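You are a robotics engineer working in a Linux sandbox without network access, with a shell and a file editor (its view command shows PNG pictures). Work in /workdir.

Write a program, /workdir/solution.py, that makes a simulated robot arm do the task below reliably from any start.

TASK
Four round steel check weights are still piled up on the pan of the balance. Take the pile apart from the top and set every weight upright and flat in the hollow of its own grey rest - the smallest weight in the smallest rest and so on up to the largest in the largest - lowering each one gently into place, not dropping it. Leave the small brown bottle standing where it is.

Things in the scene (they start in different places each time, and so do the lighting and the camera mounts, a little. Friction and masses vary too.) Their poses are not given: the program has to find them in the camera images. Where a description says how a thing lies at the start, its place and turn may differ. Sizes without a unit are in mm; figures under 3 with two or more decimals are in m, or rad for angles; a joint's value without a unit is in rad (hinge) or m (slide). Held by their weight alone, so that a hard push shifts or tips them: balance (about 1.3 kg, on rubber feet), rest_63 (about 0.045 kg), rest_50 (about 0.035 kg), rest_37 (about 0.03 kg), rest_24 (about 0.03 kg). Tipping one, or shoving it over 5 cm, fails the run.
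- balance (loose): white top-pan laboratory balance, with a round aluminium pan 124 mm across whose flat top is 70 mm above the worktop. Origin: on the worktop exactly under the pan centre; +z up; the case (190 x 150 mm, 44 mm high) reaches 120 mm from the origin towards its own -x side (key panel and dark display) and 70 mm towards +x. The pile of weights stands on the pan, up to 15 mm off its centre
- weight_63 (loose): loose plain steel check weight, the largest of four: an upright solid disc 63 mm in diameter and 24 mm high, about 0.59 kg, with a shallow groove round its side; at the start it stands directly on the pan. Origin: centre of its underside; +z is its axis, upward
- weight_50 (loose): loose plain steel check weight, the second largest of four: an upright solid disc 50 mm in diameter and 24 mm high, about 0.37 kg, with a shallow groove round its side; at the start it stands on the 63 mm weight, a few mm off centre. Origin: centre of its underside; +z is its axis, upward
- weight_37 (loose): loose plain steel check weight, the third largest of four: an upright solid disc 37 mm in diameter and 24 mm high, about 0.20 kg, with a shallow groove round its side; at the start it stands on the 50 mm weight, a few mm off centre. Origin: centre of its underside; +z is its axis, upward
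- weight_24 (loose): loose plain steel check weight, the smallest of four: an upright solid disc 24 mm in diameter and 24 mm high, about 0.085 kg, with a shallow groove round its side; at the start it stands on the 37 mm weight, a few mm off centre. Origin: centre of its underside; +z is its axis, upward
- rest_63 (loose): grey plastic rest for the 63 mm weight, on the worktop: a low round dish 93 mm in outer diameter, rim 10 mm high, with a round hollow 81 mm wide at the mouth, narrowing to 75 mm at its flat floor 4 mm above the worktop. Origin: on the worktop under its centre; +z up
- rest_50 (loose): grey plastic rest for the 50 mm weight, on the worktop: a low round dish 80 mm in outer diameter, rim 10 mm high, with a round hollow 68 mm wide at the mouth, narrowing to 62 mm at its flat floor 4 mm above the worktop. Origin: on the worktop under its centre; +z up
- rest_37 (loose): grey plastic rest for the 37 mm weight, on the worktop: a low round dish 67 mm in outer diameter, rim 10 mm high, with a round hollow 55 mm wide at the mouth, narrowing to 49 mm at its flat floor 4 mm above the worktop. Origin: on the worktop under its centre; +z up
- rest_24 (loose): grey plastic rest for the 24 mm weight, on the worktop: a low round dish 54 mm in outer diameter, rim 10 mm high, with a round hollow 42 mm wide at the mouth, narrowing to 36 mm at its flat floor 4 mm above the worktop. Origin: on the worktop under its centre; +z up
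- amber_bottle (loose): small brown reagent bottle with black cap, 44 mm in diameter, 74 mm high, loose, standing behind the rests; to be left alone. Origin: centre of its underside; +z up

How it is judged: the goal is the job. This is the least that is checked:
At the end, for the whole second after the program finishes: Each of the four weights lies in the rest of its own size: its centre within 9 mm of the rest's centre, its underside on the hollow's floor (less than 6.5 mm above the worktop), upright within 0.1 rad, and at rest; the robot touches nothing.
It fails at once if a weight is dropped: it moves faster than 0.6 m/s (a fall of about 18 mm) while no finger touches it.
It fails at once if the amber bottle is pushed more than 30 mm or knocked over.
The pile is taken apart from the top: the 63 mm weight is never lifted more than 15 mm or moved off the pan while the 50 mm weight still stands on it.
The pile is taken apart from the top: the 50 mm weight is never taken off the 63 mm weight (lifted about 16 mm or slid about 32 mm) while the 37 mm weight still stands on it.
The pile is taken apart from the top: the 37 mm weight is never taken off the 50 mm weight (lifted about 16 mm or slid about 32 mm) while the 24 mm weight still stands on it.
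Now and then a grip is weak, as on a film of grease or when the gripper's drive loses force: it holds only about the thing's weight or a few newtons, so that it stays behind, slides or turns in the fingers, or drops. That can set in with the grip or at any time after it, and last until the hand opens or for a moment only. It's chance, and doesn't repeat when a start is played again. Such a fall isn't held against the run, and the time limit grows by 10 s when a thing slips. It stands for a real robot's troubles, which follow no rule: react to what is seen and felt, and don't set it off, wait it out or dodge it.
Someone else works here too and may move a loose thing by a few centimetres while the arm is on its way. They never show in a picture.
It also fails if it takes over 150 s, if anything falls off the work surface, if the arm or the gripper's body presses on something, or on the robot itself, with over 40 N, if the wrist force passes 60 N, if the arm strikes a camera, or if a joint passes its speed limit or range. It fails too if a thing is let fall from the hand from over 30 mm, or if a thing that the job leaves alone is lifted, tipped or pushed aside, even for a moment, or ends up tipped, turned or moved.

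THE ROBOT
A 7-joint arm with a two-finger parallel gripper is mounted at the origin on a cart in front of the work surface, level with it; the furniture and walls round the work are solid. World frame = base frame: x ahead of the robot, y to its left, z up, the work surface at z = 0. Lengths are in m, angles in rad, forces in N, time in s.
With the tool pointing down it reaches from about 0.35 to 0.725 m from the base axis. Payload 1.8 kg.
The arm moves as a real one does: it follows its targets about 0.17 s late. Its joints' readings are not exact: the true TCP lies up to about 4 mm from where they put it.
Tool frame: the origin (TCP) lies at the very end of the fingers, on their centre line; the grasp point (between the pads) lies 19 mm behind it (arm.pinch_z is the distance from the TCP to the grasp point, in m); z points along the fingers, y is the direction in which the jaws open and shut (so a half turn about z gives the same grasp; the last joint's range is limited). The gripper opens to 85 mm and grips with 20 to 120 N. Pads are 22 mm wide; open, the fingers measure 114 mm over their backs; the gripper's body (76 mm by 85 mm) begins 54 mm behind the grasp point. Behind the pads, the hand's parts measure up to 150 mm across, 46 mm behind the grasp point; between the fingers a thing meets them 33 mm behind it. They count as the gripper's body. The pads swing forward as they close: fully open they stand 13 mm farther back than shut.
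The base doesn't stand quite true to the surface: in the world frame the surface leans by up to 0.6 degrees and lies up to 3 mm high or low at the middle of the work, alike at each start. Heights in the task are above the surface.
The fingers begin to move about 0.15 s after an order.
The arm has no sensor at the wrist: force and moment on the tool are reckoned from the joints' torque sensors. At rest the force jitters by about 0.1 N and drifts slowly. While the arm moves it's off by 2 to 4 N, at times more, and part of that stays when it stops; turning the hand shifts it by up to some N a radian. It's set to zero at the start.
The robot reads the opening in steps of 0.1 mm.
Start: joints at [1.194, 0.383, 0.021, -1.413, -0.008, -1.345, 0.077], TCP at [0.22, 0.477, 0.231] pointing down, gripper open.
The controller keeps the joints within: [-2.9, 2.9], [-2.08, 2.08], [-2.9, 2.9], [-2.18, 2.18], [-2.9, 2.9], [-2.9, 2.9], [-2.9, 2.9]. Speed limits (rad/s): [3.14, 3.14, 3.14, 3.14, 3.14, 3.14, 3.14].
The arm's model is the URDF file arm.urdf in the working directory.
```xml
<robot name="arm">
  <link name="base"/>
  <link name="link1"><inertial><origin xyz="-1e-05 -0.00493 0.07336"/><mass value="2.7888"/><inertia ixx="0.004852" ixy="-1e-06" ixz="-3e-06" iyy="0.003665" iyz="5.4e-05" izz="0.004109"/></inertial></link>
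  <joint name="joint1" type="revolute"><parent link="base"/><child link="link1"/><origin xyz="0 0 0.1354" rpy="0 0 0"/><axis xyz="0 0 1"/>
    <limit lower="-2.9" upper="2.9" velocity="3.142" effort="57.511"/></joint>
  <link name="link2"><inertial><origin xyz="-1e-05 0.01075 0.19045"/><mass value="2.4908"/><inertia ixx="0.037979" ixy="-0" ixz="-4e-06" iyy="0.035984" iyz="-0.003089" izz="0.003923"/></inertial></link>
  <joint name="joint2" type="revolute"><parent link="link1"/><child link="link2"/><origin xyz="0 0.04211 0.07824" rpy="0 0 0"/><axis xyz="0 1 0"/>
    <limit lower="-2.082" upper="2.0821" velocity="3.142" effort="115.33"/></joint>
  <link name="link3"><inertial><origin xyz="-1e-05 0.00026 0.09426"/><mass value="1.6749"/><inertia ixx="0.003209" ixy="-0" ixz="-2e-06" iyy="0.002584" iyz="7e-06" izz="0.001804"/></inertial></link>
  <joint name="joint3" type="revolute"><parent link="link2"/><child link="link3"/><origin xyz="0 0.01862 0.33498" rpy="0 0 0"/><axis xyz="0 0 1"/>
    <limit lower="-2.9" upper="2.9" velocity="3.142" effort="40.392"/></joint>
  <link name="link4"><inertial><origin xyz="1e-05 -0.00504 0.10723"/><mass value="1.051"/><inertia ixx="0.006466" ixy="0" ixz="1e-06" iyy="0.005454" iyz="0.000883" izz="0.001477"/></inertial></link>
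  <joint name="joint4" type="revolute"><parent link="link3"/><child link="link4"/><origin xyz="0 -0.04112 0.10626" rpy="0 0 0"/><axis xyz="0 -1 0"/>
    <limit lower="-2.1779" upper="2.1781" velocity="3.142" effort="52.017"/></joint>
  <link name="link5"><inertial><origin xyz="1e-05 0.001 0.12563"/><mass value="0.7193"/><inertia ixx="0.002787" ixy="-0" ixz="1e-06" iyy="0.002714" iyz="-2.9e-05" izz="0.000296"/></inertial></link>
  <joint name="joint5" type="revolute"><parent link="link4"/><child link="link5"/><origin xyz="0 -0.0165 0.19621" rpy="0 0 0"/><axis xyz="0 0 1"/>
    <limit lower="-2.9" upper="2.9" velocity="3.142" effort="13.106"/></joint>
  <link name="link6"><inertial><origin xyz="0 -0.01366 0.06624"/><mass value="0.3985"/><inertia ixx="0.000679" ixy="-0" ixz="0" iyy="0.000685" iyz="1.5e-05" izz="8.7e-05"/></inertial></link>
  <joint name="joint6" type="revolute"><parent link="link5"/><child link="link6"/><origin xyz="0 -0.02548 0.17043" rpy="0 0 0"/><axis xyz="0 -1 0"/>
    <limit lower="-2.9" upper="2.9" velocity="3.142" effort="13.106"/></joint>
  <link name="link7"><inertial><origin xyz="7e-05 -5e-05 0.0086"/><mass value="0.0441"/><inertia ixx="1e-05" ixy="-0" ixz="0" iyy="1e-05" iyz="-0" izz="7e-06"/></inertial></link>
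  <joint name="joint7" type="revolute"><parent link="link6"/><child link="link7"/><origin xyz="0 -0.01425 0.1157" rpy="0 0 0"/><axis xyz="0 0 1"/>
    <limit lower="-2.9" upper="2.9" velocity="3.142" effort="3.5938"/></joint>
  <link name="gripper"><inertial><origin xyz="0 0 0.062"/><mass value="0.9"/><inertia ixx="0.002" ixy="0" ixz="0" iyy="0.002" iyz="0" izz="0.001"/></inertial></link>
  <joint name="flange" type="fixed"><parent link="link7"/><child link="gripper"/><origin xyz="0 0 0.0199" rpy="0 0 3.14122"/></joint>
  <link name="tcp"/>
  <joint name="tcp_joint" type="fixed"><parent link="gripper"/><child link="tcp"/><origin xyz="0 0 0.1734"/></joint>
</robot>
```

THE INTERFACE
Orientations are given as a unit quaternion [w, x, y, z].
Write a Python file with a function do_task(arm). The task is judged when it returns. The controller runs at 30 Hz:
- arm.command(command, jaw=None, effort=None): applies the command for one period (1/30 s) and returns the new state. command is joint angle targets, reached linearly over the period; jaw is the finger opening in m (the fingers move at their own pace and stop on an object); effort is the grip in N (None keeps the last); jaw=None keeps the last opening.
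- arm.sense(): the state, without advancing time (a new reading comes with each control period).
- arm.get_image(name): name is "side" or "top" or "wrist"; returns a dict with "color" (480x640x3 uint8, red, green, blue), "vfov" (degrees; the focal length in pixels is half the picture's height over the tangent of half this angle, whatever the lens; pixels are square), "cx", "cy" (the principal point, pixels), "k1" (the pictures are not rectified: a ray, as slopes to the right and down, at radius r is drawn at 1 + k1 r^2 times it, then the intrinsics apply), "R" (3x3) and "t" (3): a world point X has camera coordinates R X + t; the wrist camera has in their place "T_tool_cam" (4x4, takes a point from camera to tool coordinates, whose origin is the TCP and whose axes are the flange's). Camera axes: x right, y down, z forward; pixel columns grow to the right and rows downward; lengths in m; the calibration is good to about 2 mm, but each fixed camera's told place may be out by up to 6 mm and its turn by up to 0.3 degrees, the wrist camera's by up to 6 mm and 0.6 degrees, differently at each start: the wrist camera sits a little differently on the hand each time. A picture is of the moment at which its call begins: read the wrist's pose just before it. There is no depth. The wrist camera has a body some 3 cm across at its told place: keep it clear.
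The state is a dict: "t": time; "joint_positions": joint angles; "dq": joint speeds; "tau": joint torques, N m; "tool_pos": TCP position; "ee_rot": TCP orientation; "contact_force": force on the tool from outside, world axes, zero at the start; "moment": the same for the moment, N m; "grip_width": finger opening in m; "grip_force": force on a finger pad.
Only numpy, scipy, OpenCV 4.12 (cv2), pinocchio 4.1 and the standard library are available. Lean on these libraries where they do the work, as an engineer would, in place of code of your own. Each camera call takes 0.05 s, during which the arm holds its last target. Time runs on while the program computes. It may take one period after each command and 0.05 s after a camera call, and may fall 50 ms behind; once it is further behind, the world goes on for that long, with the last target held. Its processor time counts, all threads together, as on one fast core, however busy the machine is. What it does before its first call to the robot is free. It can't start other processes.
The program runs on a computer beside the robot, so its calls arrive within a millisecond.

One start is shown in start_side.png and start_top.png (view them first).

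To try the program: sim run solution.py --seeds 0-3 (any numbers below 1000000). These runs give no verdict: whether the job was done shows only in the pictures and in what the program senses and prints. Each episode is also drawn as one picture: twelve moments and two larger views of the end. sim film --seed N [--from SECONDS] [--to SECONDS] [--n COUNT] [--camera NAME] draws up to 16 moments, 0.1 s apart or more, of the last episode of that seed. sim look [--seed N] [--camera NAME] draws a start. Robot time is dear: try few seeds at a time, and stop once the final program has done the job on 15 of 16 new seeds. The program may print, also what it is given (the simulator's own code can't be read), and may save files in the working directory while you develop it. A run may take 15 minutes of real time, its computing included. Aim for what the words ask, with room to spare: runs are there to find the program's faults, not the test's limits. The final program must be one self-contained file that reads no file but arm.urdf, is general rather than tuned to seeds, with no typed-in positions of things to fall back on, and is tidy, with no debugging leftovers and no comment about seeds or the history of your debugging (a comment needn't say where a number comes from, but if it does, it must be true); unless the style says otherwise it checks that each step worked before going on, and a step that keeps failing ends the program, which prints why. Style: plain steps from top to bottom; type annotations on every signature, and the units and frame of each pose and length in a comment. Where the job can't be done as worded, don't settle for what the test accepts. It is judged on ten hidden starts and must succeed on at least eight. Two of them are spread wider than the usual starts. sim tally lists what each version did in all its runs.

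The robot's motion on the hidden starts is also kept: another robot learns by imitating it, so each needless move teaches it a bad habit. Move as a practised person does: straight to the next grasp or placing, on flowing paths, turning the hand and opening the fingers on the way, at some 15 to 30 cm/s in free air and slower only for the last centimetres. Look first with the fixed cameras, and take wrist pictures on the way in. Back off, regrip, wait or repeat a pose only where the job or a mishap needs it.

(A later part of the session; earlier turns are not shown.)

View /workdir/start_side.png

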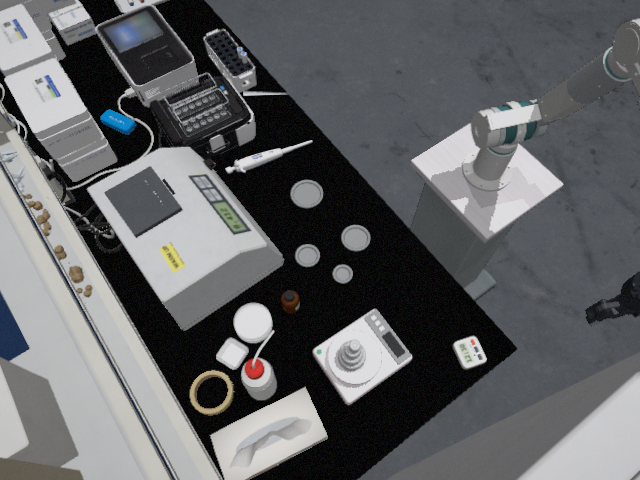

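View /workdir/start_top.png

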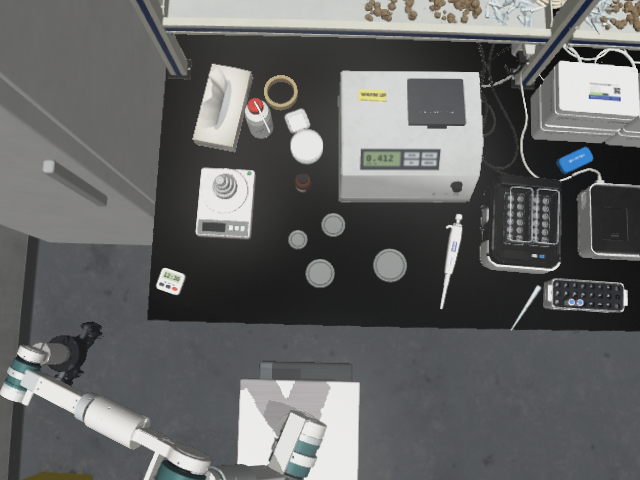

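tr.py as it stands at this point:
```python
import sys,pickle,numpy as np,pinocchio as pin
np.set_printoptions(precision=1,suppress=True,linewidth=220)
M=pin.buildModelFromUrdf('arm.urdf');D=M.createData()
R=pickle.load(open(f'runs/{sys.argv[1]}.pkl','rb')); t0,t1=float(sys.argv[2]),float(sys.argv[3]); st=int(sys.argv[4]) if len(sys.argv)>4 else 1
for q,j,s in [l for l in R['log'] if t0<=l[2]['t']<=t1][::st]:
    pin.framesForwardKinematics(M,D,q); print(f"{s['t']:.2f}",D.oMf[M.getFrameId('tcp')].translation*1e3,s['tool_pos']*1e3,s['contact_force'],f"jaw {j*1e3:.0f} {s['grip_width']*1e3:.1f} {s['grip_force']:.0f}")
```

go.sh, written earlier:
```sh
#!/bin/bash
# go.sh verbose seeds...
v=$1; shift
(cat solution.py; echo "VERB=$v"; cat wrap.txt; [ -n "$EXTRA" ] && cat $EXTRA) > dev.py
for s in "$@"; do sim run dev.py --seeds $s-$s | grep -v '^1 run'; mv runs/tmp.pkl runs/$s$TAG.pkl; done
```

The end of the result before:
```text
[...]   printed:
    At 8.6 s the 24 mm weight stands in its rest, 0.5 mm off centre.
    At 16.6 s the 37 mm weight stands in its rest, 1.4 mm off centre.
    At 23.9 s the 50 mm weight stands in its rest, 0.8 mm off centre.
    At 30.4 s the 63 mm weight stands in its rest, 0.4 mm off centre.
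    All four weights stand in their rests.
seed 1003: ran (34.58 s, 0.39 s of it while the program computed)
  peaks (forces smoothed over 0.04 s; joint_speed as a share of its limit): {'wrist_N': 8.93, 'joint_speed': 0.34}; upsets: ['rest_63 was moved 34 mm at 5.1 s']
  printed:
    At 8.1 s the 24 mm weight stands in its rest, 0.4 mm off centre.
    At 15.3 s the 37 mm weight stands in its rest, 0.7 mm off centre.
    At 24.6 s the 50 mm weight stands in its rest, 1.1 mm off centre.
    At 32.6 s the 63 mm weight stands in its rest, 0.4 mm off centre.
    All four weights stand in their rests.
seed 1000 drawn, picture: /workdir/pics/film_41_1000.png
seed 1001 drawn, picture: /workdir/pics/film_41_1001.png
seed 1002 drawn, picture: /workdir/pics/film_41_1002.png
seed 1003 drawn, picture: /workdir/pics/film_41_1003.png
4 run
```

```bash
cd /workdir; sim film --seed 1001 --from 22.4 --to 28.4 --n 16 --camera wrist
```

View /workdir/pics/part_3_1001.png

```text
picture: /workdir/pics/part_3_1001.png
```

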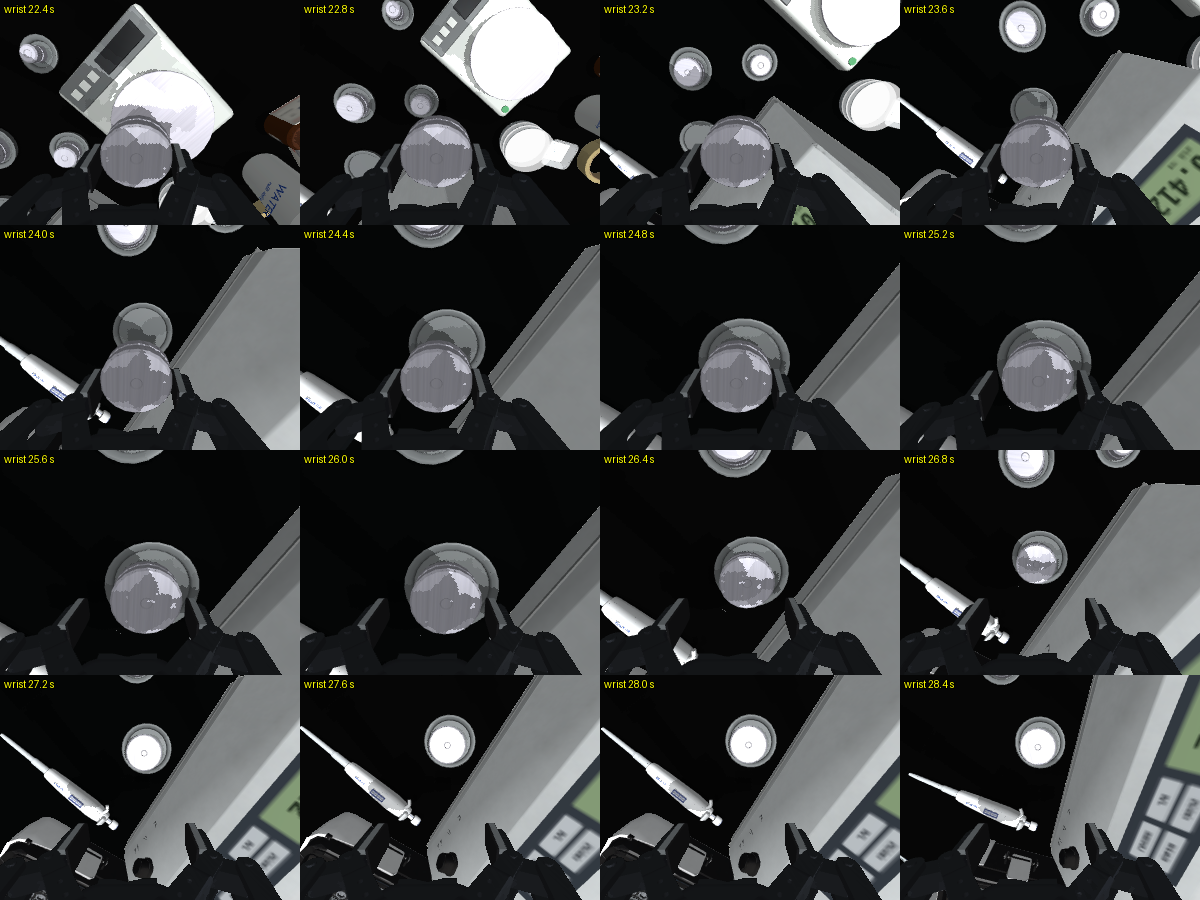

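```bash
cd /workdir; cat > i3.txt <<'E'

_loc=locate
def locate(view,shape,guess,span,z_slack=.002):
    f=_loc(view,shape,guess,span,z_slack)
    if _A.log and _A.log[-1][2]['t']>T0: print(f"{_A.log[-1][2]['t']:.2f}",getattr(shape,'func',shape).__name__,np.round(f.position*1e3,1),round(f.quality,2),round(f.seen,2))
    return f
_cy=choose_yaw
def choose_yaw(h,p,yaw,stops):
    y=_cy(h,p,yaw,stops); print('yaw',round(y,2),stops[0].round(3),crowding(h,p,np.r_[stops[0],y,0][None]).round(2)); return y
T0=21
E
EXTRA=i3.txt ./go.sh 0 1001 | head -60; python3 tr.py 1001 23.4 25.4 2
```

```text
seed 1001: ran (37.38 s, 0.59 s of it while the program computed)
  peaks (forces smoothed over 0.04 s; joint_speed as a share of its limit): {'wrist_N': 9.34, 'joint_speed': 0.53}; upsets: ['rest_63 was moved 31 mm at 17.4 s']
  printed:
    yaw 1.14 [0.644 0.088 0.153] [0.]
    yaw 0.74 [0.465 0.026 0.019] [0.]
    At 7.6 s the 24 mm weight stands in its rest, 0.9 mm off centre.
    yaw 0.74 [0.637 0.085 0.128] [0.]
    yaw 2.34 [ 0.584 -0.07   0.018] [0.]
    At 13.4 s the 37 mm weight stands in its rest, 1.4 mm off centre.
    yaw 2.34 [0.635 0.083 0.102] [0.]
    yaw 2.34 [ 0.489 -0.15   0.016] [0.]
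    At 19.1 s the 50 mm weight stands in its rest, 0.5 mm off centre.
    yaw 2.34 [0.633 0.084 0.075] [0.]
    21.05 weight_outline [633.3  80.8  69.7] 0.93 1.0
    21.30 weight_outline [633.2  80.9  69.3] 0.9 1.0
    21.62 pan_outline [6.419e+02 8.620e+01 2.000e-01] 0.91 0.87
    21.62 rest_outline [ 5.802e+02 -2.682e+02 -2.000e-01] 1.0 1.0
    21.62 rest_outline [ 5.826e+02 -2.630e+02 -3.000e-01] 1.0 1.0
    yaw 2.14 [ 0.581 -0.266  0.013] [20.5]
    23.67 weight_outline [ 585.2 -225.5  178.2] 0.86 0.81
    23.67 rest_outline [ 5.787e+02 -2.671e+02  2.000e-01] 1.0 0.6
    23.92 weight_outline [ 582.2 -263.9  147.1] 0.88 0.8
    23.92 rest_outline [ 5.781e+02 -2.654e+02 -5.000e-01] 1.0 0.71
    24.17 weight_outline [ 579.  -269.5  103.3] 0.93 0.8
    24.17 rest_outline [ 5.777e+02 -2.649e+02 -2.000e-01] 1.0 0.67
    24.42 weight_outline [ 575.3 -270.3   63.6] 0.91 0.81
    24.42 rest_outline [ 577.7 -265.     0.6] 1.0 0.63
    24.67 weight_outline [ 574.5 -270.5   37.7] 0.94 0.81
    24.67 rest_outline [ 577.8 -264.7    1.1] 1.0 0.57
    25.32 weight_outline [ 576.4 -273.6    5.7] 0.54 1.0
    25.32 rest_outline [ 577.6 -265.4    1.6] 1.0 0.54
    At 25.3 s the 63 mm weight is not seated in its rest.
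    25.87 weight_outline [ 575.2 -270.     5.7] 0.47 1.0
    25.87 weight_outline [ 576.4 -273.5    5.4] 0.51 1.0
    27.82 weight_outline [ 575.5 -270.7    1.3] 0.97 1.0
    27.82 lying_outline [ 5.891e+02 -2.715e+02 -1.000e-01] 0.26 1.0
    27.82 lying_outline [ 5.896e+02 -2.688e+02 -1.000e-01] 0.32 1.0
    27.82 lying_outline [ 5.895e+02 -2.663e+02 -1.000e-01] 0.34 1.0
    27.82 lying_outline [ 5.909e+02 -2.533e+02  1.000e-01] 0.33 1.0
    27.82 lying_outline [ 5.883e+02 -2.500e+02  1.000e-01] 0.34 1.0
    27.82 lying_outline [ 580.  -253.4    0. ] 0.34 1.0
    27.82 lying_outline [ 5.781e+02 -2.530e+02  1.000e-01] 0.39 1.0
    27.82 lying_outline [ 5.738e+02 -2.822e+02 -2.000e-01] 0.33 1.0
    27.82 lying_outline [ 576.7 -282.2   -0. ] 0.41 1.0
    27.82 lying_outline [ 5.794e+02 -2.816e+02  1.000e-01] 0.39 1.0
    27.82 lying_outline [ 5.790e+02 -2.815e+02 -1.000e-01] 0.33 1.0
    27.82 lying_outline [ 583.1 -279.2   -0. ] 0.27 1.0
    27.82 lying_outline [ 585.6 -277.3   -0. ] 0.43 1.0
    27.82 lying_outline [ 5.869e+02 -2.743e+02  1.000e-01] 0.38 1.0
    27.82 lying_outline [ 588.  -272.3    0. ] 0.34 1.0
    27.82 lying_outline [ 588.6 -269.8   -0. ] 0.39 1.0
    yaw -0.76 [ 0.576 -0.271  0.009] [8.5]
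    28.84 weight_outline [ 574.3 -270.6    3.8] 0.73 1.0
    29.09 weight_outline [ 573.8 -270.4    4.1] 0.67 1.0
    29.34 weight_outline [ 573.  -270.1    3.8] 0.67 1.0
    29.59 weight_outline [ 572.5 -269.6    4.1] 0.75 1.0
    29.84 weight_outline [ 572.4 -268.9    4.3] 0.84 1.0
    30.09 weight_outline [ 572.7 -268.2    4.7] 0.8 1.0
    30.34 weight_outline [ 573.2 -267.3    3.5] 0.75 1.0
    30.59 weight_outline [ 573.8 -267.     3.3] 0.64 1.0
23.40 [ 591.5 -198.1  185.8] [ 597.  -161.4  189.4] [-3.4 -2.4 -5.6] jaw 0 61.3 47
23.47 [ 589.  -214.6  184. ] [ 594.5 -177.6  189.5] [-2.1 -2.  -5.6] jaw 0 61.3 47
23.53 [ 586.6 -230.5  179.9] [ 592.  -193.9  189. ] [-1.9 -2.1 -5.8] jaw 0 61.3 47
23.60 [ 584.6 -244.3  173. ] [ 589.5 -210.6  187.4] [-1.8 -2.  -4. ] jaw 0 61.3 47
23.67 [ 582.6 -257.7  159.5] [ 586.3 -226.8  183.9] [-2.9 -3.2 -4.5] jaw 0 61.3 47
23.78 [ 581.2 -264.8  143.5] [ 582.5 -250.9  171.7] [-2.7 -2.8 -5.6] jaw 0 61.3 47
23.85 [ 580.4 -267.2  131.7] [ 582.5 -260.3  164.1] [-2.2 -3.8 -4.1] jaw 0 61.3 47
23.92 [ 579.8 -268.4  115.3] [ 583.4 -265.3  152.5] [-1.7 -3.4 -4.7] jaw 0 61.3 47
24.03 [ 579.7 -268.1   98.8] [ 581.7 -268.7  130.9] [-2.9 -2.3 -6.8] jaw 0 61.3 47
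24.10 [ 579.5 -267.5   86.6] [ 581.2 -270.4  120.1] [-1.8 -2.9 -4.1] jaw 0 61.3 47
24.17 [ 579.4 -266.9   70.8] [ 580.1 -270.9  108.5] [-2.4 -2.6 -4.9] jaw 0 61.3 47
24.28 [ 579.2 -266.8   58.5] [ 578.5 -269.6   86.4] [-5.7 -1.3 -5.2] jaw 0 61.3 47
24.35 [ 579.  -266.6   52. ] [ 577.6 -270.3   76.5] [-8.2 -1.5 -3.1] jaw 0 61.3 47
24.42 [ 578.9 -266.4   44.8] [ 576.4 -271.9   68.6] [-11.   -0.8  -0. ] jaw 0 61.3 47
24.53 [ 578.8 -266.5   37.1] [ 575.5 -274.4   55.4] [-6.8 -2.9 -4.5] jaw 0 61.3 47
24.60 [ 578.8 -266.6   30.5] [ 575.5 -272.8   49.2] [-9.2 -2.7 -4. ] jaw 0 61.3 47
24.67 [ 578.7 -266.6   21.8] [ 575.6 -272.1   42.6] [-9.8 -2.7 -3.9] jaw 0 61.3 47
24.78 [ 578.8 -266.6   15.7] [ 575.6 -272.1   31.2] [-8.8 -2.4 -4.4] jaw 0 61.3 47
24.85 [ 578.8 -266.4   13.5] [ 575.7 -271.7   25.9] [-8.6 -1.6 -3.5] jaw 0 61.3 47
24.92 [ 578.8 -266.4   12.2] [ 575.7 -271.4   21.4] [-9.3 -1.  -4.3] jaw 0 61.3 47
24.98 [ 578.8 -266.4   11.2] [ 575.7 -271.2   18.3] [-8.9 -1.1 -5.1] jaw 0 61.3 47
25.05 [ 578.8 -266.4   10.3] [ 575.6 -271.    16.6] [-9.2 -0.8 -2.1] jaw 0 61.3 48
25.12 [ 578.8 -266.4   13. ] [ 575.6 -270.9   16.1] [-10.3   0.5   1.8] jaw 79 61.3 48
25.18 [ 578.8 -266.4   16.3] [ 575.6 -270.9   16. ] [-10.8   0.7   2.3] jaw 79 61.3 48
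25.25 [ 578.8 -266.4   16.3] [ 575.6 -271.    15.9] [-11.   -1.    1.8] jaw 79 62.7 8
25.32 [ 578.8 -266.4   16.3] [ 575.3 -272.    15.9] [-7.4 -2.5 -2.2] jaw 79 71.8 0
```

```bash
cd /workdir; cat -n solution.py | sed -n 1,520p
```

```bash
cd /workdir; cat -n solution.py | sed -n 520,1100p
```

```bash
cd /workdir; cat go.sh wrap.txt i3.txt rp.py; ls runs | tail -30
```

```text
     1	"""Take four check weights off a balance, top first, and lower each into its own rest.
     2	
     3	Lengths are in m, angles in rad, forces in N and times in s. Positions are in the world (base)
     4	frame unless a comment says otherwise. A hand pose is [x, y, z, yaw, pitch]: the TCP, the heading
     5	of the tool's x axis (the camera's side) and the tool's turn about its jaw axis, 0 pointing down.
     6	"""
     7	from copy import deepcopy
     8	from dataclasses import dataclass, field
     9	from functools import partial
    10	from typing import Any, Callable, NamedTuple, Optional
    11	
    12	import cv2
    13	import numpy as np
    14	import pinocchio as pin
    15	from scipy.optimize import linear_sum_assignment, lsq_linear
    16	from scipy.spatial.transform import Rotation
    17	
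    18	cv2.setNumThreads(1)
    19	Array = np.ndarray
    20	
    21	# The things (m). Weights and rests are numbered k = 0..3, from the top of the pile down.
    22	RADII = (0.012, 0.0185, 0.025, 0.0315)
    23	NAMES = tuple(f"the {2000 * radius:.0f} mm weight" for radius in RADII)
    24	HEIGHT = 0.024
    25	REST_MARGIN = 0.015  # a rest's outer radius less its weight's radius
    26	REST_FLOOR, REST_RIM = 0.004, 0.010  # above the worktop
    27	PAN_RADIUS, PAN_TOP, CASE_TOP = 0.062, 0.070, 0.044
    28	CASE = np.array([[-0.12, -0.075], [0.07, -0.075], [0.07, 0.075], [-0.12, 0.075]])  # balance frame
    29	KEY_PANEL = -0.075  # balance frame: the keys and the display lie at smaller x
    30	BOTTLE_RADIUS, BOTTLE_TOP = 0.022, 0.074
    31	
    32	# The hand and its motion.
    33	PERIOD = 1 / 30  # s
    34	JAW_MAX = 0.085  # m
    35	REACH = (0.33, 0.74)  # m from the base axis
    36	SHOULDER, WRIST_TO_TCP = np.array([0.0, 0.0, 0.214]), 0.309  # m, world; m
    37	STRETCH = (0.41, 0.76)  # m from shoulder to wrist, with the elbow well inside its range
    38	GRIP = 40.0  # N
    39	TIP_HEIGHT = 0.011  # m, fingertips above a held weight's underside: clear of a rest's rim
    40	RELEASE = 0.016  # m, by which the fingers open to let go
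    41	HOVER = 0.035  # m, the last, straight-down part of an approach
    42	SPEED, LIFT_SPEED, CREEP = 0.26, 0.18, 0.014  # m/s: across, up or down, just before touching
    43	TURN_SPEED, LEAN_SPEED = 1.4, 0.9  # rad/s: about the vertical, about the jaw axis
    44	LEANS = (np.radians(-40), np.radians(50))  # pitches a right angle apart; the camera clears the worktop
    45	RAMP = 0.45  # s, for speeding up and for slowing down
    46	TRIES = 6
    47	
    48	# The height map: square cells over the work area.
    49	MAP_ORIGIN, MAP_SHAPE, CELL = np.array([0.24, -0.56]), (160, 260), 0.004  # m, cells, m
    50	TILE = 20  # cells: the side of the squares in which a fallen weight is looked for
    51	UP = np.array([0.0, 0.0, 1.0])
    52	
    53	
    54	class Mishap(Exception):
    55	    """A step did not work, but it can be tried again."""
    56	
    57	
    58	class GiveUp(Exception):
    59	    """The job cannot go on; the message says why."""
    60	
    61	
    62	def grid(xs: Any, ys: Any, zs: Any) -> Array:
    63	    """All combinations of three coordinate lists, indexed [x, y, z, coordinate]."""
    64	    return np.stack(np.meshgrid(xs, ys, zs, indexing="ij"), -1).astype(np.float32)
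    65	
    66	
    67	def length(vector: Array) -> float:
    68	    return float(np.linalg.norm(vector))
    69	
    70	
    71	def turn(angle: float) -> Array:
    72	    """2x2 rotation by an angle (rad)."""
    73	    return np.array([[np.cos(angle), -np.sin(angle)], [np.sin(angle), np.cos(angle)]])
    74	
    75	
    76	def pad_setback(jaw: float) -> float:
    77	    """How far (m) the fingertips stand behind the TCP at an opening (m): they swing on a link."""
    78	    return 0.0572 - float(np.sqrt(0.0575**2 - (jaw / 2 - 0.0057) ** 2))
    79	
    80	
    81	# ---------------------------------------------------------------- pictures
    82	
    83	
    84	class View:
    85	    """A picture and its camera; `pose` (4x4, m) takes camera to world coordinates."""
    86	
    87	    def __init__(self, shot: dict, pose: Array) -> None:
    88	        self.color = shot["color"]
    89	        self.axes, self.eye = pose[:3, :3].astype(np.float32), pose[:3, 3].astype(np.float32)
    90	        self.focal = float(self.color.shape[0] / 2 / np.tan(np.radians(shot["vfov"]) / 2))  # px
    91	        self.cx, self.cy, self.k1 = float(shot["cx"]), float(shot["cy"]), float(shot["k1"])
    92	        gray = cv2.cvtColor(self.color, cv2.COLOR_RGB2GRAY).astype(np.float32)
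    93	        self.gray = cv2.GaussianBlur(gray, (0, 0), 0.7)
    94	        self.gradient = cv2.merge([cv2.Sobel(self.gray, -1, 1, 0, scale=1 / 8),
    95	                                   cv2.Sobel(self.gray, -1, 0, 1, scale=1 / 8)])
    96	        self.free = np.ones(gray.shape, np.uint8)  # 0 where something is known to be in the way
    97	
    98	    def project(self, points: Array) -> Array:
    99	        """Pixels of points (m, world)."""
   100	        local = ((np.float32(points) - self.eye).reshape(-1, 3) @ self.axes).reshape(np.shape(points))
   101	        depth = np.maximum(local[..., 2], 0.01)
   102	        x, y = local[..., 0] / depth, local[..., 1] / depth
   103	        scale = self.focal * (1 + self.k1 * (x * x + y * y))
   104	        return np.stack([x * scale + self.cx, y * scale + self.cy], -1)
   105	
   106	    def hide(self, corners: Array) -> None:
   107	        """Ignore what lies behind the convex body with these corners (m, world)."""
   108	        polygon = cv2.convexHull(np.int32(self.project(corners)))
   109	        cv2.fillConvexPoly(self.free, polygon, 0)
   110	        cv2.fillConvexPoly(self.gradient, polygon, (0, 0))
   111	
   112	    def from_above(self, image: Array, z: float) -> Array:
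   113	        """An image of this camera laid onto the map's cells at height z (m)."""
   114	        xs, ys = (MAP_ORIGIN[i] + CELL * np.arange(MAP_SHAPE[i]) for i in (0, 1))
   115	        return sample(image, self.project(grid(xs, ys, [z])[:, :, 0]))
   116	
   117	
   118	def sample(image: Array, pixels: Array) -> Array:
   119	    return cv2.remap(image, np.float32(pixels), None, cv2.INTER_LINEAR)
   120	
   121	
   122	def fixed_view(arm: Any, name: str) -> View:
   123	    shot = arm.get_image(name)
   124	    return View(shot, np.linalg.inv(pin.SE3(shot["R"], shot["t"]).homogeneous))
   125	
   126	
   127	# ---------------------------------------------------------------- fitting outlines to pictures
   128	
   129	
   130	class Outline(NamedTuple):
   131	    """Points on a thing's edges (m, from its origin, world axes)."""
   132	    points: Array
   133	    tangents: Array  # along the edge, with the brighter side on the left in the picture
   134	    either: Array  # True where either side may be the brighter
   135	
   136	
   137	class Fit(NamedTuple):
   138	    position: Array  # m, world: the thing's origin
   139	    quality: float  # share of the visible outline that lies on edges in the picture
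   140	    seen: float = 1.0  # share of the outline that is visible
   141	    heading: Optional[float] = None  # rad: of the axis, if it is a weight that lies on its side
   142	
   143	    def score(self) -> float:
   144	        return self.quality * self.seen
   145	
   146	
   147	def join(*parts: Outline) -> Outline:
   148	    return Outline(*(np.concatenate(column) for column in zip(*parts)))
   149	
   150	
   151	def arc(radius: float, z: float, middle: float, half: float, count: float, bright: str) -> Outline:
   152	    """A level arc (m) about the heading `middle` (rad), with `count` points to the full circle;
   153	    `bright` is "in", "out" or "either"."""
   154	    a = middle + np.linspace(-half, half, round(count * half / np.pi))
   155	    tangents = np.c_[-np.sin(a), np.cos(a), 0 * a] * (-1 if bright == "out" else 1)
   156	    return Outline(np.c_[radius * np.cos(a), radius * np.sin(a), 0 * a + z], tangents,
   157	                   np.full(len(a), bright == "either"))
   158	
   159	
   160	def wall_in_sight(radius: float, eye: Array, slope: float) -> tuple[float, float]:
   161	    """Middle and half-angle (rad) of the part of a disc's side that is seen from `eye` (m, from the
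   162	    disc's origin) at a glancing angle of more than `slope`."""
   163	    distance = max(length(eye[:2]), 1e-6)
   164	    return np.arctan2(eye[1], eye[0]), np.arccos(min((radius + slope * abs(eye[2])) / distance, 1.0))
   165	
   166	
   167	def weight_outline(k: int, eye: Array) -> Outline:
   168	    """The rim, groove and foot of weight k, seen from `eye` (m, from its origin)."""
   169	    r = RADII[k] - 0.0001
   170	    near, wall = wall_in_sight(r, eye, 0.06)
   171	    groove = wall_in_sight(r, eye, 0.18)[1]
   172	    return join(arc(r - 0.0003, 0.023, near + np.pi, np.pi - wall, 90, "either"),
   173	                arc(r, 0.0228, near, wall, 90, "in"), arc(r, 0.0135, near, groove, 50, "out"),
   174	                arc(r, 0.0093, near, groove, 50, "in"), arc(r, 0.001, near, wall, 60, "either"))
   175	
   176	
   177	def lying_axes(heading: float) -> Array:
   178	    """Weight-to-world rotation of a weight on its side, its axis along `heading` (rad)."""
   179	    return Rotation.from_euler("ZY", [heading, np.pi / 2]).as_matrix()
   180	
   181	
   182	def lying_outline(k: int, heading: float, eye: Array) -> Outline:
   183	    """Weight k on its side with its axis along `heading` (rad), seen from `eye`. Points and `eye`
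   184	    are taken (m) from the point on which it lies."""
   185	    r, axes, centre = RADII[k] - 0.0003, lying_axes(heading), UP * RADII[k]
   186	    local_eye = (eye - centre) @ axes
   187	    near, wall = wall_in_sight(r, local_eye, 0.0)
   188	    parts = []
   189	    for side in (-1, 1):
   190	        end = side * (HEIGHT / 2 - 0.0003)
   191	        end_in_sight = side * local_eye[2] > HEIGHT / 2 + 0.15 * length(local_eye)
   192	        parts.append(arc(r - 0.0005, end, near, np.pi if end_in_sight else wall - 0.3, 56, "either"))
   193	        flank = r * np.array([np.cos(near + side * wall), np.sin(near + side * wall), 0.0])
   194	        along = np.r_[np.linspace(-0.010, -0.003, 10), np.linspace(0.003, 0.010, 10)]
   195	        parts.append(Outline(flank + along[:, None] * UP, np.tile(UP, (20, 1)), np.ones(20, bool)))
   196	    local = join(*parts)
   197	    return Outline(local.points @ axes.T + centre, local.tangents @ axes.T, local.either)
   198	
   199	
   200	def rest_outline(k: int, eye: Array) -> Outline:
   201	    """Rest k against the dark worktop, seen from `eye` (m, from its origin)."""
   202	    r = RADII[k] + REST_MARGIN - 0.0003
   203	    near, wall = wall_in_sight(r, eye, 0.0)
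   204	    return join(arc(r, 0.001, near, wall, 100, "in"),
   205	                arc(r, REST_RIM - 0.001, near + np.pi, np.pi - wall, 100, "in"))
   206	
   207	
   208	def pan_outline(eye: Array) -> Outline:
   209	    """The edge of the balance's pan (m, from the balance's origin), the same from every `eye`."""
   210	    return arc(PAN_RADIUS - 0.0003, PAN_TOP, 0.0, np.pi, 120, "either")
   211	
   212	
   213	def pad_outline(jaw: float) -> Outline:
   214	    """The dark faces of the two pads (m, tool frame) at an opening (m)."""
   215	    parts, x, z = [], 0.01085, -pad_setback(jaw)
   216	    for side in (-1, 1):
   217	        face, back = side * jaw / 2, side * (jaw / 2 + 0.0015)
   218	        for a, b in (((-x, face, z - 0.024), (-x, face, z - 0.004)),
   219	                     ((0.004 - x, face, z), (x - 0.004, face, z)),
   220	                     ((x, back, z - 0.003), (x, back, z - 0.032))):
   221	            along = side * np.subtract(b, a) / length(np.subtract(b, a))
   222	            parts.append(Outline(np.linspace(a, b, 14), np.tile(along, (14, 1)), np.zeros(14, bool)))
   223	    return join(*parts)
   224	
   225	
   226	WEIGHT_SHAPES = [partial(weight_outline, k) for k in range(4)]
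   227	REST_SHAPES = [partial(rest_outline, k) for k in range(4)]
   228	
   229	
   230	def edge_normals(view: View, outline: Outline, position: Array) -> Array:
   231	    """Unit vectors in the picture, across each edge towards its brighter side."""
   232	    points = outline.points + position
   233	    along = view.project(points + 0.001 * outline.tangents) - view.project(points)
   234	    return along[:, ::-1] * np.float32([1, -1]) / np.linalg.norm(along, axis=1, keepdims=True)
   235	
   236	
   237	def best_position(view: View, outline: Outline, positions: Array) -> Array:
   238	    """Of the positions (m, world), the one where the picture's gradients best follow the outline."""
   239	    positions = positions.reshape(-1, 3)
   240	    normals = edge_normals(view, outline, positions.mean(0))
   241	    for stride, keep in ((4, 200), (1, 1)):
   242	        g = sample(view.gradient, view.project(positions[:, None] + np.float32(outline.points[::stride])))
   243	        gx, gy, n = g[..., 0], g[..., 1], normals[::stride]
   244	        match = (gx * n[:, 0] + gy * n[:, 1]) / np.sqrt(gx * gx + gy * gy + 2.0)
   245	        score = (np.where(outline.either[::stride], abs(match), match) * match * match).sum(1)
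   246	        positions = positions[np.argsort(-score)[:keep]]
   247	    return np.float64(positions[0])
   248	
   249	
   250	def refine(view: View, outline: Outline, start: Array, z_slack: float) -> Fit:
   251	    """Pull the outline onto the nearest edges; its height is held to about `z_slack` (m)."""
   252	    position = start.copy()
   253	    size = np.ptp(view.project(outline.points + start), axis=0).max()  # px
   254	    tolerance = max(1.4, 0.012 * size)  # px: the things are not perfectly round
   255	    steps = np.linspace(-1.8, 1.8, 41) * tolerance  # px
   256	    prior = np.diag(1 / np.array([0.01, 0.01, z_slack]) ** 2)
   257	    for softness in (1.0, 1.0, 0.5, 0.5):
   258	        points, normals = outline.points + position, edge_normals(view, outline, position)
   259	        pixels = view.project(points)
   260	        g = sample(view.gradient, pixels[:, None] + normals[:, None] * steps[:, None])
   261	        slope = (g * normals[:, None]).sum(-1)
   262	        slope = cv2.blur(np.where(outline.either[:, None], abs(slope), slope), (7, 1))
   263	        miss, visible = steps[slope.argmax(1)], sample(view.free, pixels[None])[0] > 0
   264	        strength = np.linalg.norm(g[np.arange(len(g)), slope.argmax(1)], axis=1)
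   265	        found = visible & (abs(miss) < steps[-1]) & (slope.max(1) > np.maximum(0.7, 0.8 * strength))
   266	        jacobian = np.stack([((view.project(points + 0.001 * axis) - pixels) * normals).sum(1) / 0.001
   267	                             for axis in np.eye(3)], 1)
   268	        trust = 0.3 * found / (1 + (miss / (softness * tolerance)) ** 2)
   269	        position += np.linalg.solve(jacobian.T @ (jacobian * trust[:, None]) + prior,
   270	                                    jacobian.T @ (trust * miss) + prior @ (start - position))
   271	    return Fit(position, float((found & (abs(miss) < tolerance)).sum() / max(visible.sum(), 1)), float(visible.mean()))
   272	
   273	
   274	def locate(view: View, shape: Callable[[Array], Outline], guess: Array, span: float,
   275	           z_slack: float = 0.002) -> Fit:
   276	    """Find a thing within `span` (m) sideways of `guess` (m, world)."""
   277	    step = max(0.001, span / 80, 1.2 * length(view.eye - guess) / view.focal)  # m
   278	    offsets = np.arange(-span, span, step)
   279	    rough = best_position(view, shape(view.eye - guess), grid(offsets, offsets, [0]) + np.float32(guess))
   280	    return refine(view, shape(view.eye - rough), rough, z_slack)
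   281	
   282	
   283	def groove_contrast(view: View, k: int, fit: Fit) -> float:
   284	    """How plainly a groove runs round the middle of weight k if it lies as `fit` says."""
   285	    axes = lying_axes(fit.heading)
   286	    near = wall_in_sight(RADII[k], (view.eye - fit.position - UP * RADII[k]) @ axes, 0.0)[0]
   287	    arcs = np.array([arc(RADII[k], z, near, 0.6, 100, "in").points for z in np.linspace(-0.005, 0.005, 11)])
   288	    shades = sample(view.gray, view.project(arcs @ axes.T + fit.position + UP * RADII[k]))
   289	    return float(abs(np.median(np.diff(shades, 2, axis=0), axis=1)).sum())
   290	
   291	
   292	def locate_lying(view: View, k: int, guess: Array, span: float, spacing: float) -> Fit:
   293	    """Find weight k on its side within `span` (m) of `guess` (m, world), trying a heading every
   294	    `spacing` (rad)."""
   295	    def fit_at(heading: float, position: Array, reach: float) -> Fit:
   296	        return locate(view, partial(lying_outline, k, heading), position, reach, 0.001)._replace(heading=heading)
   297	
   298	    best = max((fit_at(heading, guess, span) for heading in np.arange(0, np.pi, spacing)), key=Fit.score)
   299	    if abs(2 * RADII[k] - HEIGHT) < 0.004:  # a square outline: only the groove shows the axis
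   300	        crosswise = fit_at(best.heading + np.pi / 2, best.position, 0.004)._replace(quality=best.quality)
   301	        best = max(best, crosswise, key=partial(groove_contrast, view, k))
   302	    return best
   303	
   304	
   305	def shades_at_recess(view: View, face: Array, axes: Array, half: float, width: float) -> list[Array]:
   306	    """Grey levels inside, on and outside (by `width`, m) an arc of half-angle `half` (rad) along the
   307	    edge of the small round recess in a weight's top. The face is centred near `face` (m, world) and
   308	    spanned by the first two of `axes`; there is one row for each centre tried."""
   309	    arcs = np.vstack([arc(0.0048 + step, 0.0, 0.0, half, 32, "in").points for step in (-width, 0, width)])
   310	    offsets = np.arange(-0.0024, 0.0025, 0.0003)
   311	    points = (grid(offsets, offsets, [0]).reshape(-1, 1, 3) + arcs) @ axes.T + face
   312	    return np.split(sample(view.gray, view.project(points)), 3, axis=1)
   313	
   314	
   315	def top_is_up(view: View, origin: Array) -> bool:
   316	    """Whether the weight that stands at `origin` (m, world) shows the recess, as a dark ring."""
   317	    inner, edge, outer = shades_at_recess(view, origin + UP * HEIGHT, np.eye(3), np.pi, 0.0012)
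   318	    return bool(np.tanh(np.minimum(inner, outer) - edge).mean(1).max() > 0.26)
   319	
   320	
   321	def top_is_ahead(view: View, centre: Array, heading: float) -> bool:
   322	    """Whether a lying weight shows the recess, as a bright crescent, on the end that faces `heading`
   323	    (rad) from its `centre` (m, world)."""
   324	    axes = lying_axes(heading)
   325	    inner, edge, outer = shades_at_recess(view, centre + axes[:, 2] * HEIGHT / 2, axes, 1.0, 0.0025)
   326	    return bool(np.median(edge - np.maximum(inner, outer), axis=1).max() > 2.0)
   327	
   328	
   329	def calibrate_wrist_camera(arm: Any) -> Array:
   330	    """Camera-to-tool transform (4x4, m), shifted so that the pads appear where they are."""
   331	    shot, pads = arm.get_image("wrist"), pad_outline(arm.sense()["grip_width"])
   332	    view, offsets = View(shot, shot["T_tool_cam"]), np.arange(-0.009, 0.0091, 0.001)
   333	    fit = refine(view, pads, best_position(view, pads, grid(offsets, offsets, offsets)), 0.01)
   334	    if fit.quality < 0.5:
   335	        raise GiveUp("the wrist camera does not show the finger pads")
   336	    mount = shot["T_tool_cam"].copy()
   337	    mount[:3, 3] -= fit.position
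   338	    return mount
   339	
   340	
   341	# ---------------------------------------------------------------- the scene from the fixed cameras
   342	
   343	
   344	@dataclass
   345	class Scene:
   346	    """What is known of the things. Positions are their origins (m, world)."""
   347	    balance: Array
   348	    balance_yaw: float  # rad
   349	    rests: list[Array]
   350	    weights: list[Array]
   351	    bottle: Optional[Array]
   352	    clutter: Array = field(init=False)  # height map (m) of everything else
   353	
   354	
   355	def to_cells(xy: Array) -> Array:
   356	    """The map cells nearest to points (m, world x and y)."""
   357	    return np.int32(np.clip(np.round((xy - MAP_ORIGIN) / CELL), 0, np.array(MAP_SHAPE) - 1))
   358	
   359	
   360	def cell_position(cell: Any) -> Array:
   361	    """The point on the worktop (m, world) of a map cell."""
   362	    return np.r_[MAP_ORIGIN + CELL * np.array(cell), 0.0]
   363	
   364	
   365	def peak(image: Array) -> tuple:
   366	    return np.unravel_index(image.argmax(), image.shape)
   367	
   368	
   369	def within_reach(extra: float) -> Array:
   370	    """Mask of the map's cells no more than `extra` (m) beyond the arm's reach."""
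   371	    x, y = np.indices(MAP_SHAPE) * CELL + MAP_ORIGIN[:, None, None]
   372	    return np.hypot(x, y) < REACH[1] + extra
   373	
   374	
   375	def not_worktop(view: View, contrast: float = 45) -> Array:
   376	    """Mask (picture) of what is brighter than the black worktop by `contrast` grey levels."""
   377	    in_sight = within_reach(0.0) & (view.from_above(view.free, 0.0) > 0)
   378	    return np.uint8(view.gray > np.percentile(view.from_above(view.gray, 0.0)[in_sight], 30) + contrast)
   379	
   380	
   381	def find_balance(views: list[View]) -> tuple[Array, float]:
   382	    """Origin (m, world) and heading (rad) of the balance: a white oblong with a dark surround."""
   383	    white = np.mean([np.clip((v.from_above(v.gray, CASE_TOP) - 60) / 100, 0, 1) for v in views], 0)
   384	    offsets = np.moveaxis(np.indices((85, 85)) - 42, 0, -1) * CELL
   385	    found = []
   386	    for yaw in np.radians(np.arange(-180, 180, 6)):
   387	        x, y = np.moveaxis(offsets @ turn(yaw), -1, 0)  # m, balance frame
   388	        outside = np.maximum(abs(x - CASE[:, 0].mean()) - np.ptp(CASE[:, 0]) / 2, abs(y) - CASE[2, 1])
   389	        lid, surround = (outside < 0) & (x > KEY_PANEL), (outside > 0.004) & (outside < 0.018)
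   390	        score = cv2.filter2D(white, -1, lid / lid.sum() - surround / surround.sum()) * within_reach(0.0)
   391	        found.append((score.max(), yaw, peak(score)))
   392	    score, yaw, cell = max(found)
   393	    if score < 0.5:
   394	        raise GiveUp("the balance is not to be seen")
   395	    return cell_position(cell), float(yaw)
   396	
   397	
   398	def agreed_position(fits: list[Fit]) -> Optional[Array]:
   399	    """The mean place on the worktop (m, world) of those of the cameras' fits that are good, if any."""
   400	    good = [fit.position for fit in fits if fit.score() > 0.75]
   401	    return np.mean(good, 0) * [1, 1, 0] if good else None
   402	
   403	
   404	def find_rests(views: list[View]) -> list[Array]:
   405	    """Origins (m, world) of the four rests, smallest first."""
   406	    middles = np.zeros(MAP_SHAPE, np.uint8)
   407	    for view in views:
   408	        raised = cv2.morphologyEx(view.from_above(view.gray, REST_RIM), cv2.MORPH_TOPHAT, np.ones((25, 25)))
   409	        depth = CELL * cv2.distanceTransform(np.uint8(raised > 30), cv2.DIST_L2, 5)
   410	        middles |= (depth == cv2.dilate(depth, np.ones((9, 9)))) & (depth > 0.02) & within_reach(0.0)
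   411	    groups = cv2.connectedComponentsWithStats(cv2.dilate(middles, np.ones((5, 5))))[3][1:]
   412	    fits = [[[locate(view, shape, cell_position(group[::-1]), 0.016) for view in views] for group in groups]
   413	            for shape in REST_SHAPES]
   414	    scores = np.array([[sum(fit.score() ** 2 for fit in pair) for pair in row] for row in fits])
   415	    rests = [agreed_position(fits[k][i]) for k, i in zip(*linear_sum_assignment(-scores))]
   416	    if len(rests) < 4 or any(rest is None for rest in rests):
   417	        raise GiveUp("not all four rests are to be seen")
   418	    return rests
   419	
   420	
   421	def find_bottle(views: list[View]) -> Optional[Array]:
   422	    """Origin (m, world) of the brown bottle, if it is in sight."""
   423	    brown = np.zeros(MAP_SHAPE, np.float32)
   424	    for view in views:
   425	        mask = cv2.inRange(cv2.cvtColor(view.color, cv2.COLOR_RGB2HSV), (3, 80, 35), (18, 255, 190))
   426	        brown += view.from_above(mask, BOTTLE_TOP / 2) / (255 * len(views))
   427	    brown = cv2.GaussianBlur(brown, (0, 0), BOTTLE_RADIUS / CELL) * within_reach(0.06)
   428	    return cell_position(peak(brown)) if brown.max() > 0.1 else None
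   429	
   430	
   431	def draw_disc(heights: Array, centre: Array, radius: float, top: float) -> None:
   432	    """Set a round patch (m, world) of a height map to `top` (m)."""
   433	    cv2.circle(heights, to_cells(centre[:2])[::-1].tolist(), round(radius / CELL), float(top), -1)
   434	
   435	
   436	def on_balance(scene: Scene, xy: Array) -> Array:
   437	    """Points (m, x and y) from the balance's frame to the world frame."""
   438	    return xy @ turn(scene.balance_yaw).T + scene.balance[:2]
   439	
   440	
   441	def draw_case(heights: Array, scene: Scene, extra: float, top: float) -> None:
   442	    """Set the balance's footprint, grown by `extra` (m), to `top` (m)."""
   443	    corners = on_balance(scene, CASE + extra * np.sign(CASE))
   444	    cv2.fillConvexPoly(heights, to_cells(corners)[:, ::-1].copy(), top)
   445	
   446	
   447	def map_clutter(views: list[View], scene: Scene) -> Array:
   448	    """Height map (m) of the other things on the worktop: their visual hull in the two pictures.
   449	    Beyond the worktop's edge it is -1."""
   450	    masks = [not_worktop(view) for view in views]
   451	    bare = cv2.morphologyEx(1 - views[0].from_above(masks[0], 0.0), cv2.MORPH_OPEN, np.ones((7, 7)))
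   452	    outline = max(cv2.findContours(bare, cv2.RETR_EXTERNAL, cv2.CHAIN_APPROX_SIMPLE)[0], key=cv2.contourArea)
   453	    solid = cv2.fillConvexPoly(np.zeros(MAP_SHAPE, np.uint8), cv2.convexHull(outline), 1)
   454	    solid = cv2.erode(solid, np.ones((5, 5)))
   455	    heights = np.float32(solid) - 1
   456	    for z in np.arange(0.0, 0.21, 0.015):
   457	        for view, mask in zip(views, masks):
   458	            solid &= view.from_above(mask, z)
   459	        heights[solid > 0] = z + 0.015
   460	    draw_case(heights, scene, 0.016, 0.0)
   461	    for rest, radius in zip(scene.rests, RADII):
   462	        draw_disc(heights, rest, radius + REST_MARGIN + 0.01, 0.0)
   463	    if scene.bottle is not None:
   464	        draw_disc(heights, scene.bottle, BOTTLE_RADIUS + 0.01, 0.0)
   465	    return heights
   466	
   467	
   468	def survey(arm: Any) -> Scene:
   469	    views = [fixed_view(arm, "top"), fixed_view(arm, "side")]
   470	    balance, yaw = find_balance(views)
   471	    pile = [balance + UP * (PAN_TOP + HEIGHT * (3 - k)) for k in range(4)]
   472	    scene = Scene(balance, yaw, find_rests(views), pile, find_bottle(views))
   473	    scene.clutter = map_clutter(views, scene)
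   474	    return scene
   475	
   476	
   477	def height_map(scene: Scene, without: Optional[int]) -> Array:
   478	    """Height map (m) of all things, or of all but one weight."""
   479	    loose = np.full(MAP_SHAPE, -1, np.float32)
   480	    for rest, radius in zip(scene.rests, RADII):
   481	        draw_disc(loose, rest, radius + REST_MARGIN, REST_RIM)
   482	        draw_disc(loose, rest, radius + 0.008, REST_FLOOR)
   483	    draw_case(loose, scene, 0.0, CASE_TOP)
   484	    draw_disc(loose, scene.balance, PAN_RADIUS, PAN_TOP)
   485	    for k in (3, 2, 1, 0):
   486	        if k != without:
   487	            draw_disc(loose, scene.weights[k], RADII[k], scene.weights[k][2] + HEIGHT)
   488	    if scene.bottle is not None:
   489	        draw_disc(loose, scene.bottle, BOTTLE_RADIUS + 0.006, BOTTLE_TOP)
   490	    return np.maximum(loose, scene.clutter)
   491	
   492	
   493	# ---------------------------------------------------------------- moving the hand
   494	
   495	
   496	class Stroke(NamedTuple):
   497	    """One smooth change of the hand pose. Strokes that overlap in time add up to a flowing path."""
   498	    change: Array
   499	    start: float  # s
   500	    duration: float  # s
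   501	    ramp: float  # s, for speeding up and for slowing down
   502	
   503	
   504	def progress(time: Any, duration: float, ramp: float) -> Any:
   505	    """Share of a stroke done after `time` (s): a steady speed between two cosine ramps."""
   506	    def run_up(t: Any) -> Any:
   507	        u = np.clip(t, 0, ramp)
   508	        return (u - ramp / np.pi * np.sin(np.pi * u / ramp)) / 2 + np.maximum(t - ramp, 0)
   509	
   510	    time, ramp = np.clip(time, 0, duration), min(ramp, duration / 2)
   511	    return (run_up(time) - run_up(time - duration + ramp)) / (duration - ramp)
   512	
   513	
   514	def tool_axes(yaw: Any, pitch: Any) -> Array:
   515	    """Tool-to-world rotation(s) for a yaw and a pitch (rad), or for arrays of them."""
   516	    return Rotation.from_euler("ZXY", np.stack(np.broadcast_arrays(yaw, np.pi, pitch), -1)).as_matrix()
   517	
   518	
   519	class Hand:
   520	    """Drives the arm along a sum of strokes, one control period per step."""
```

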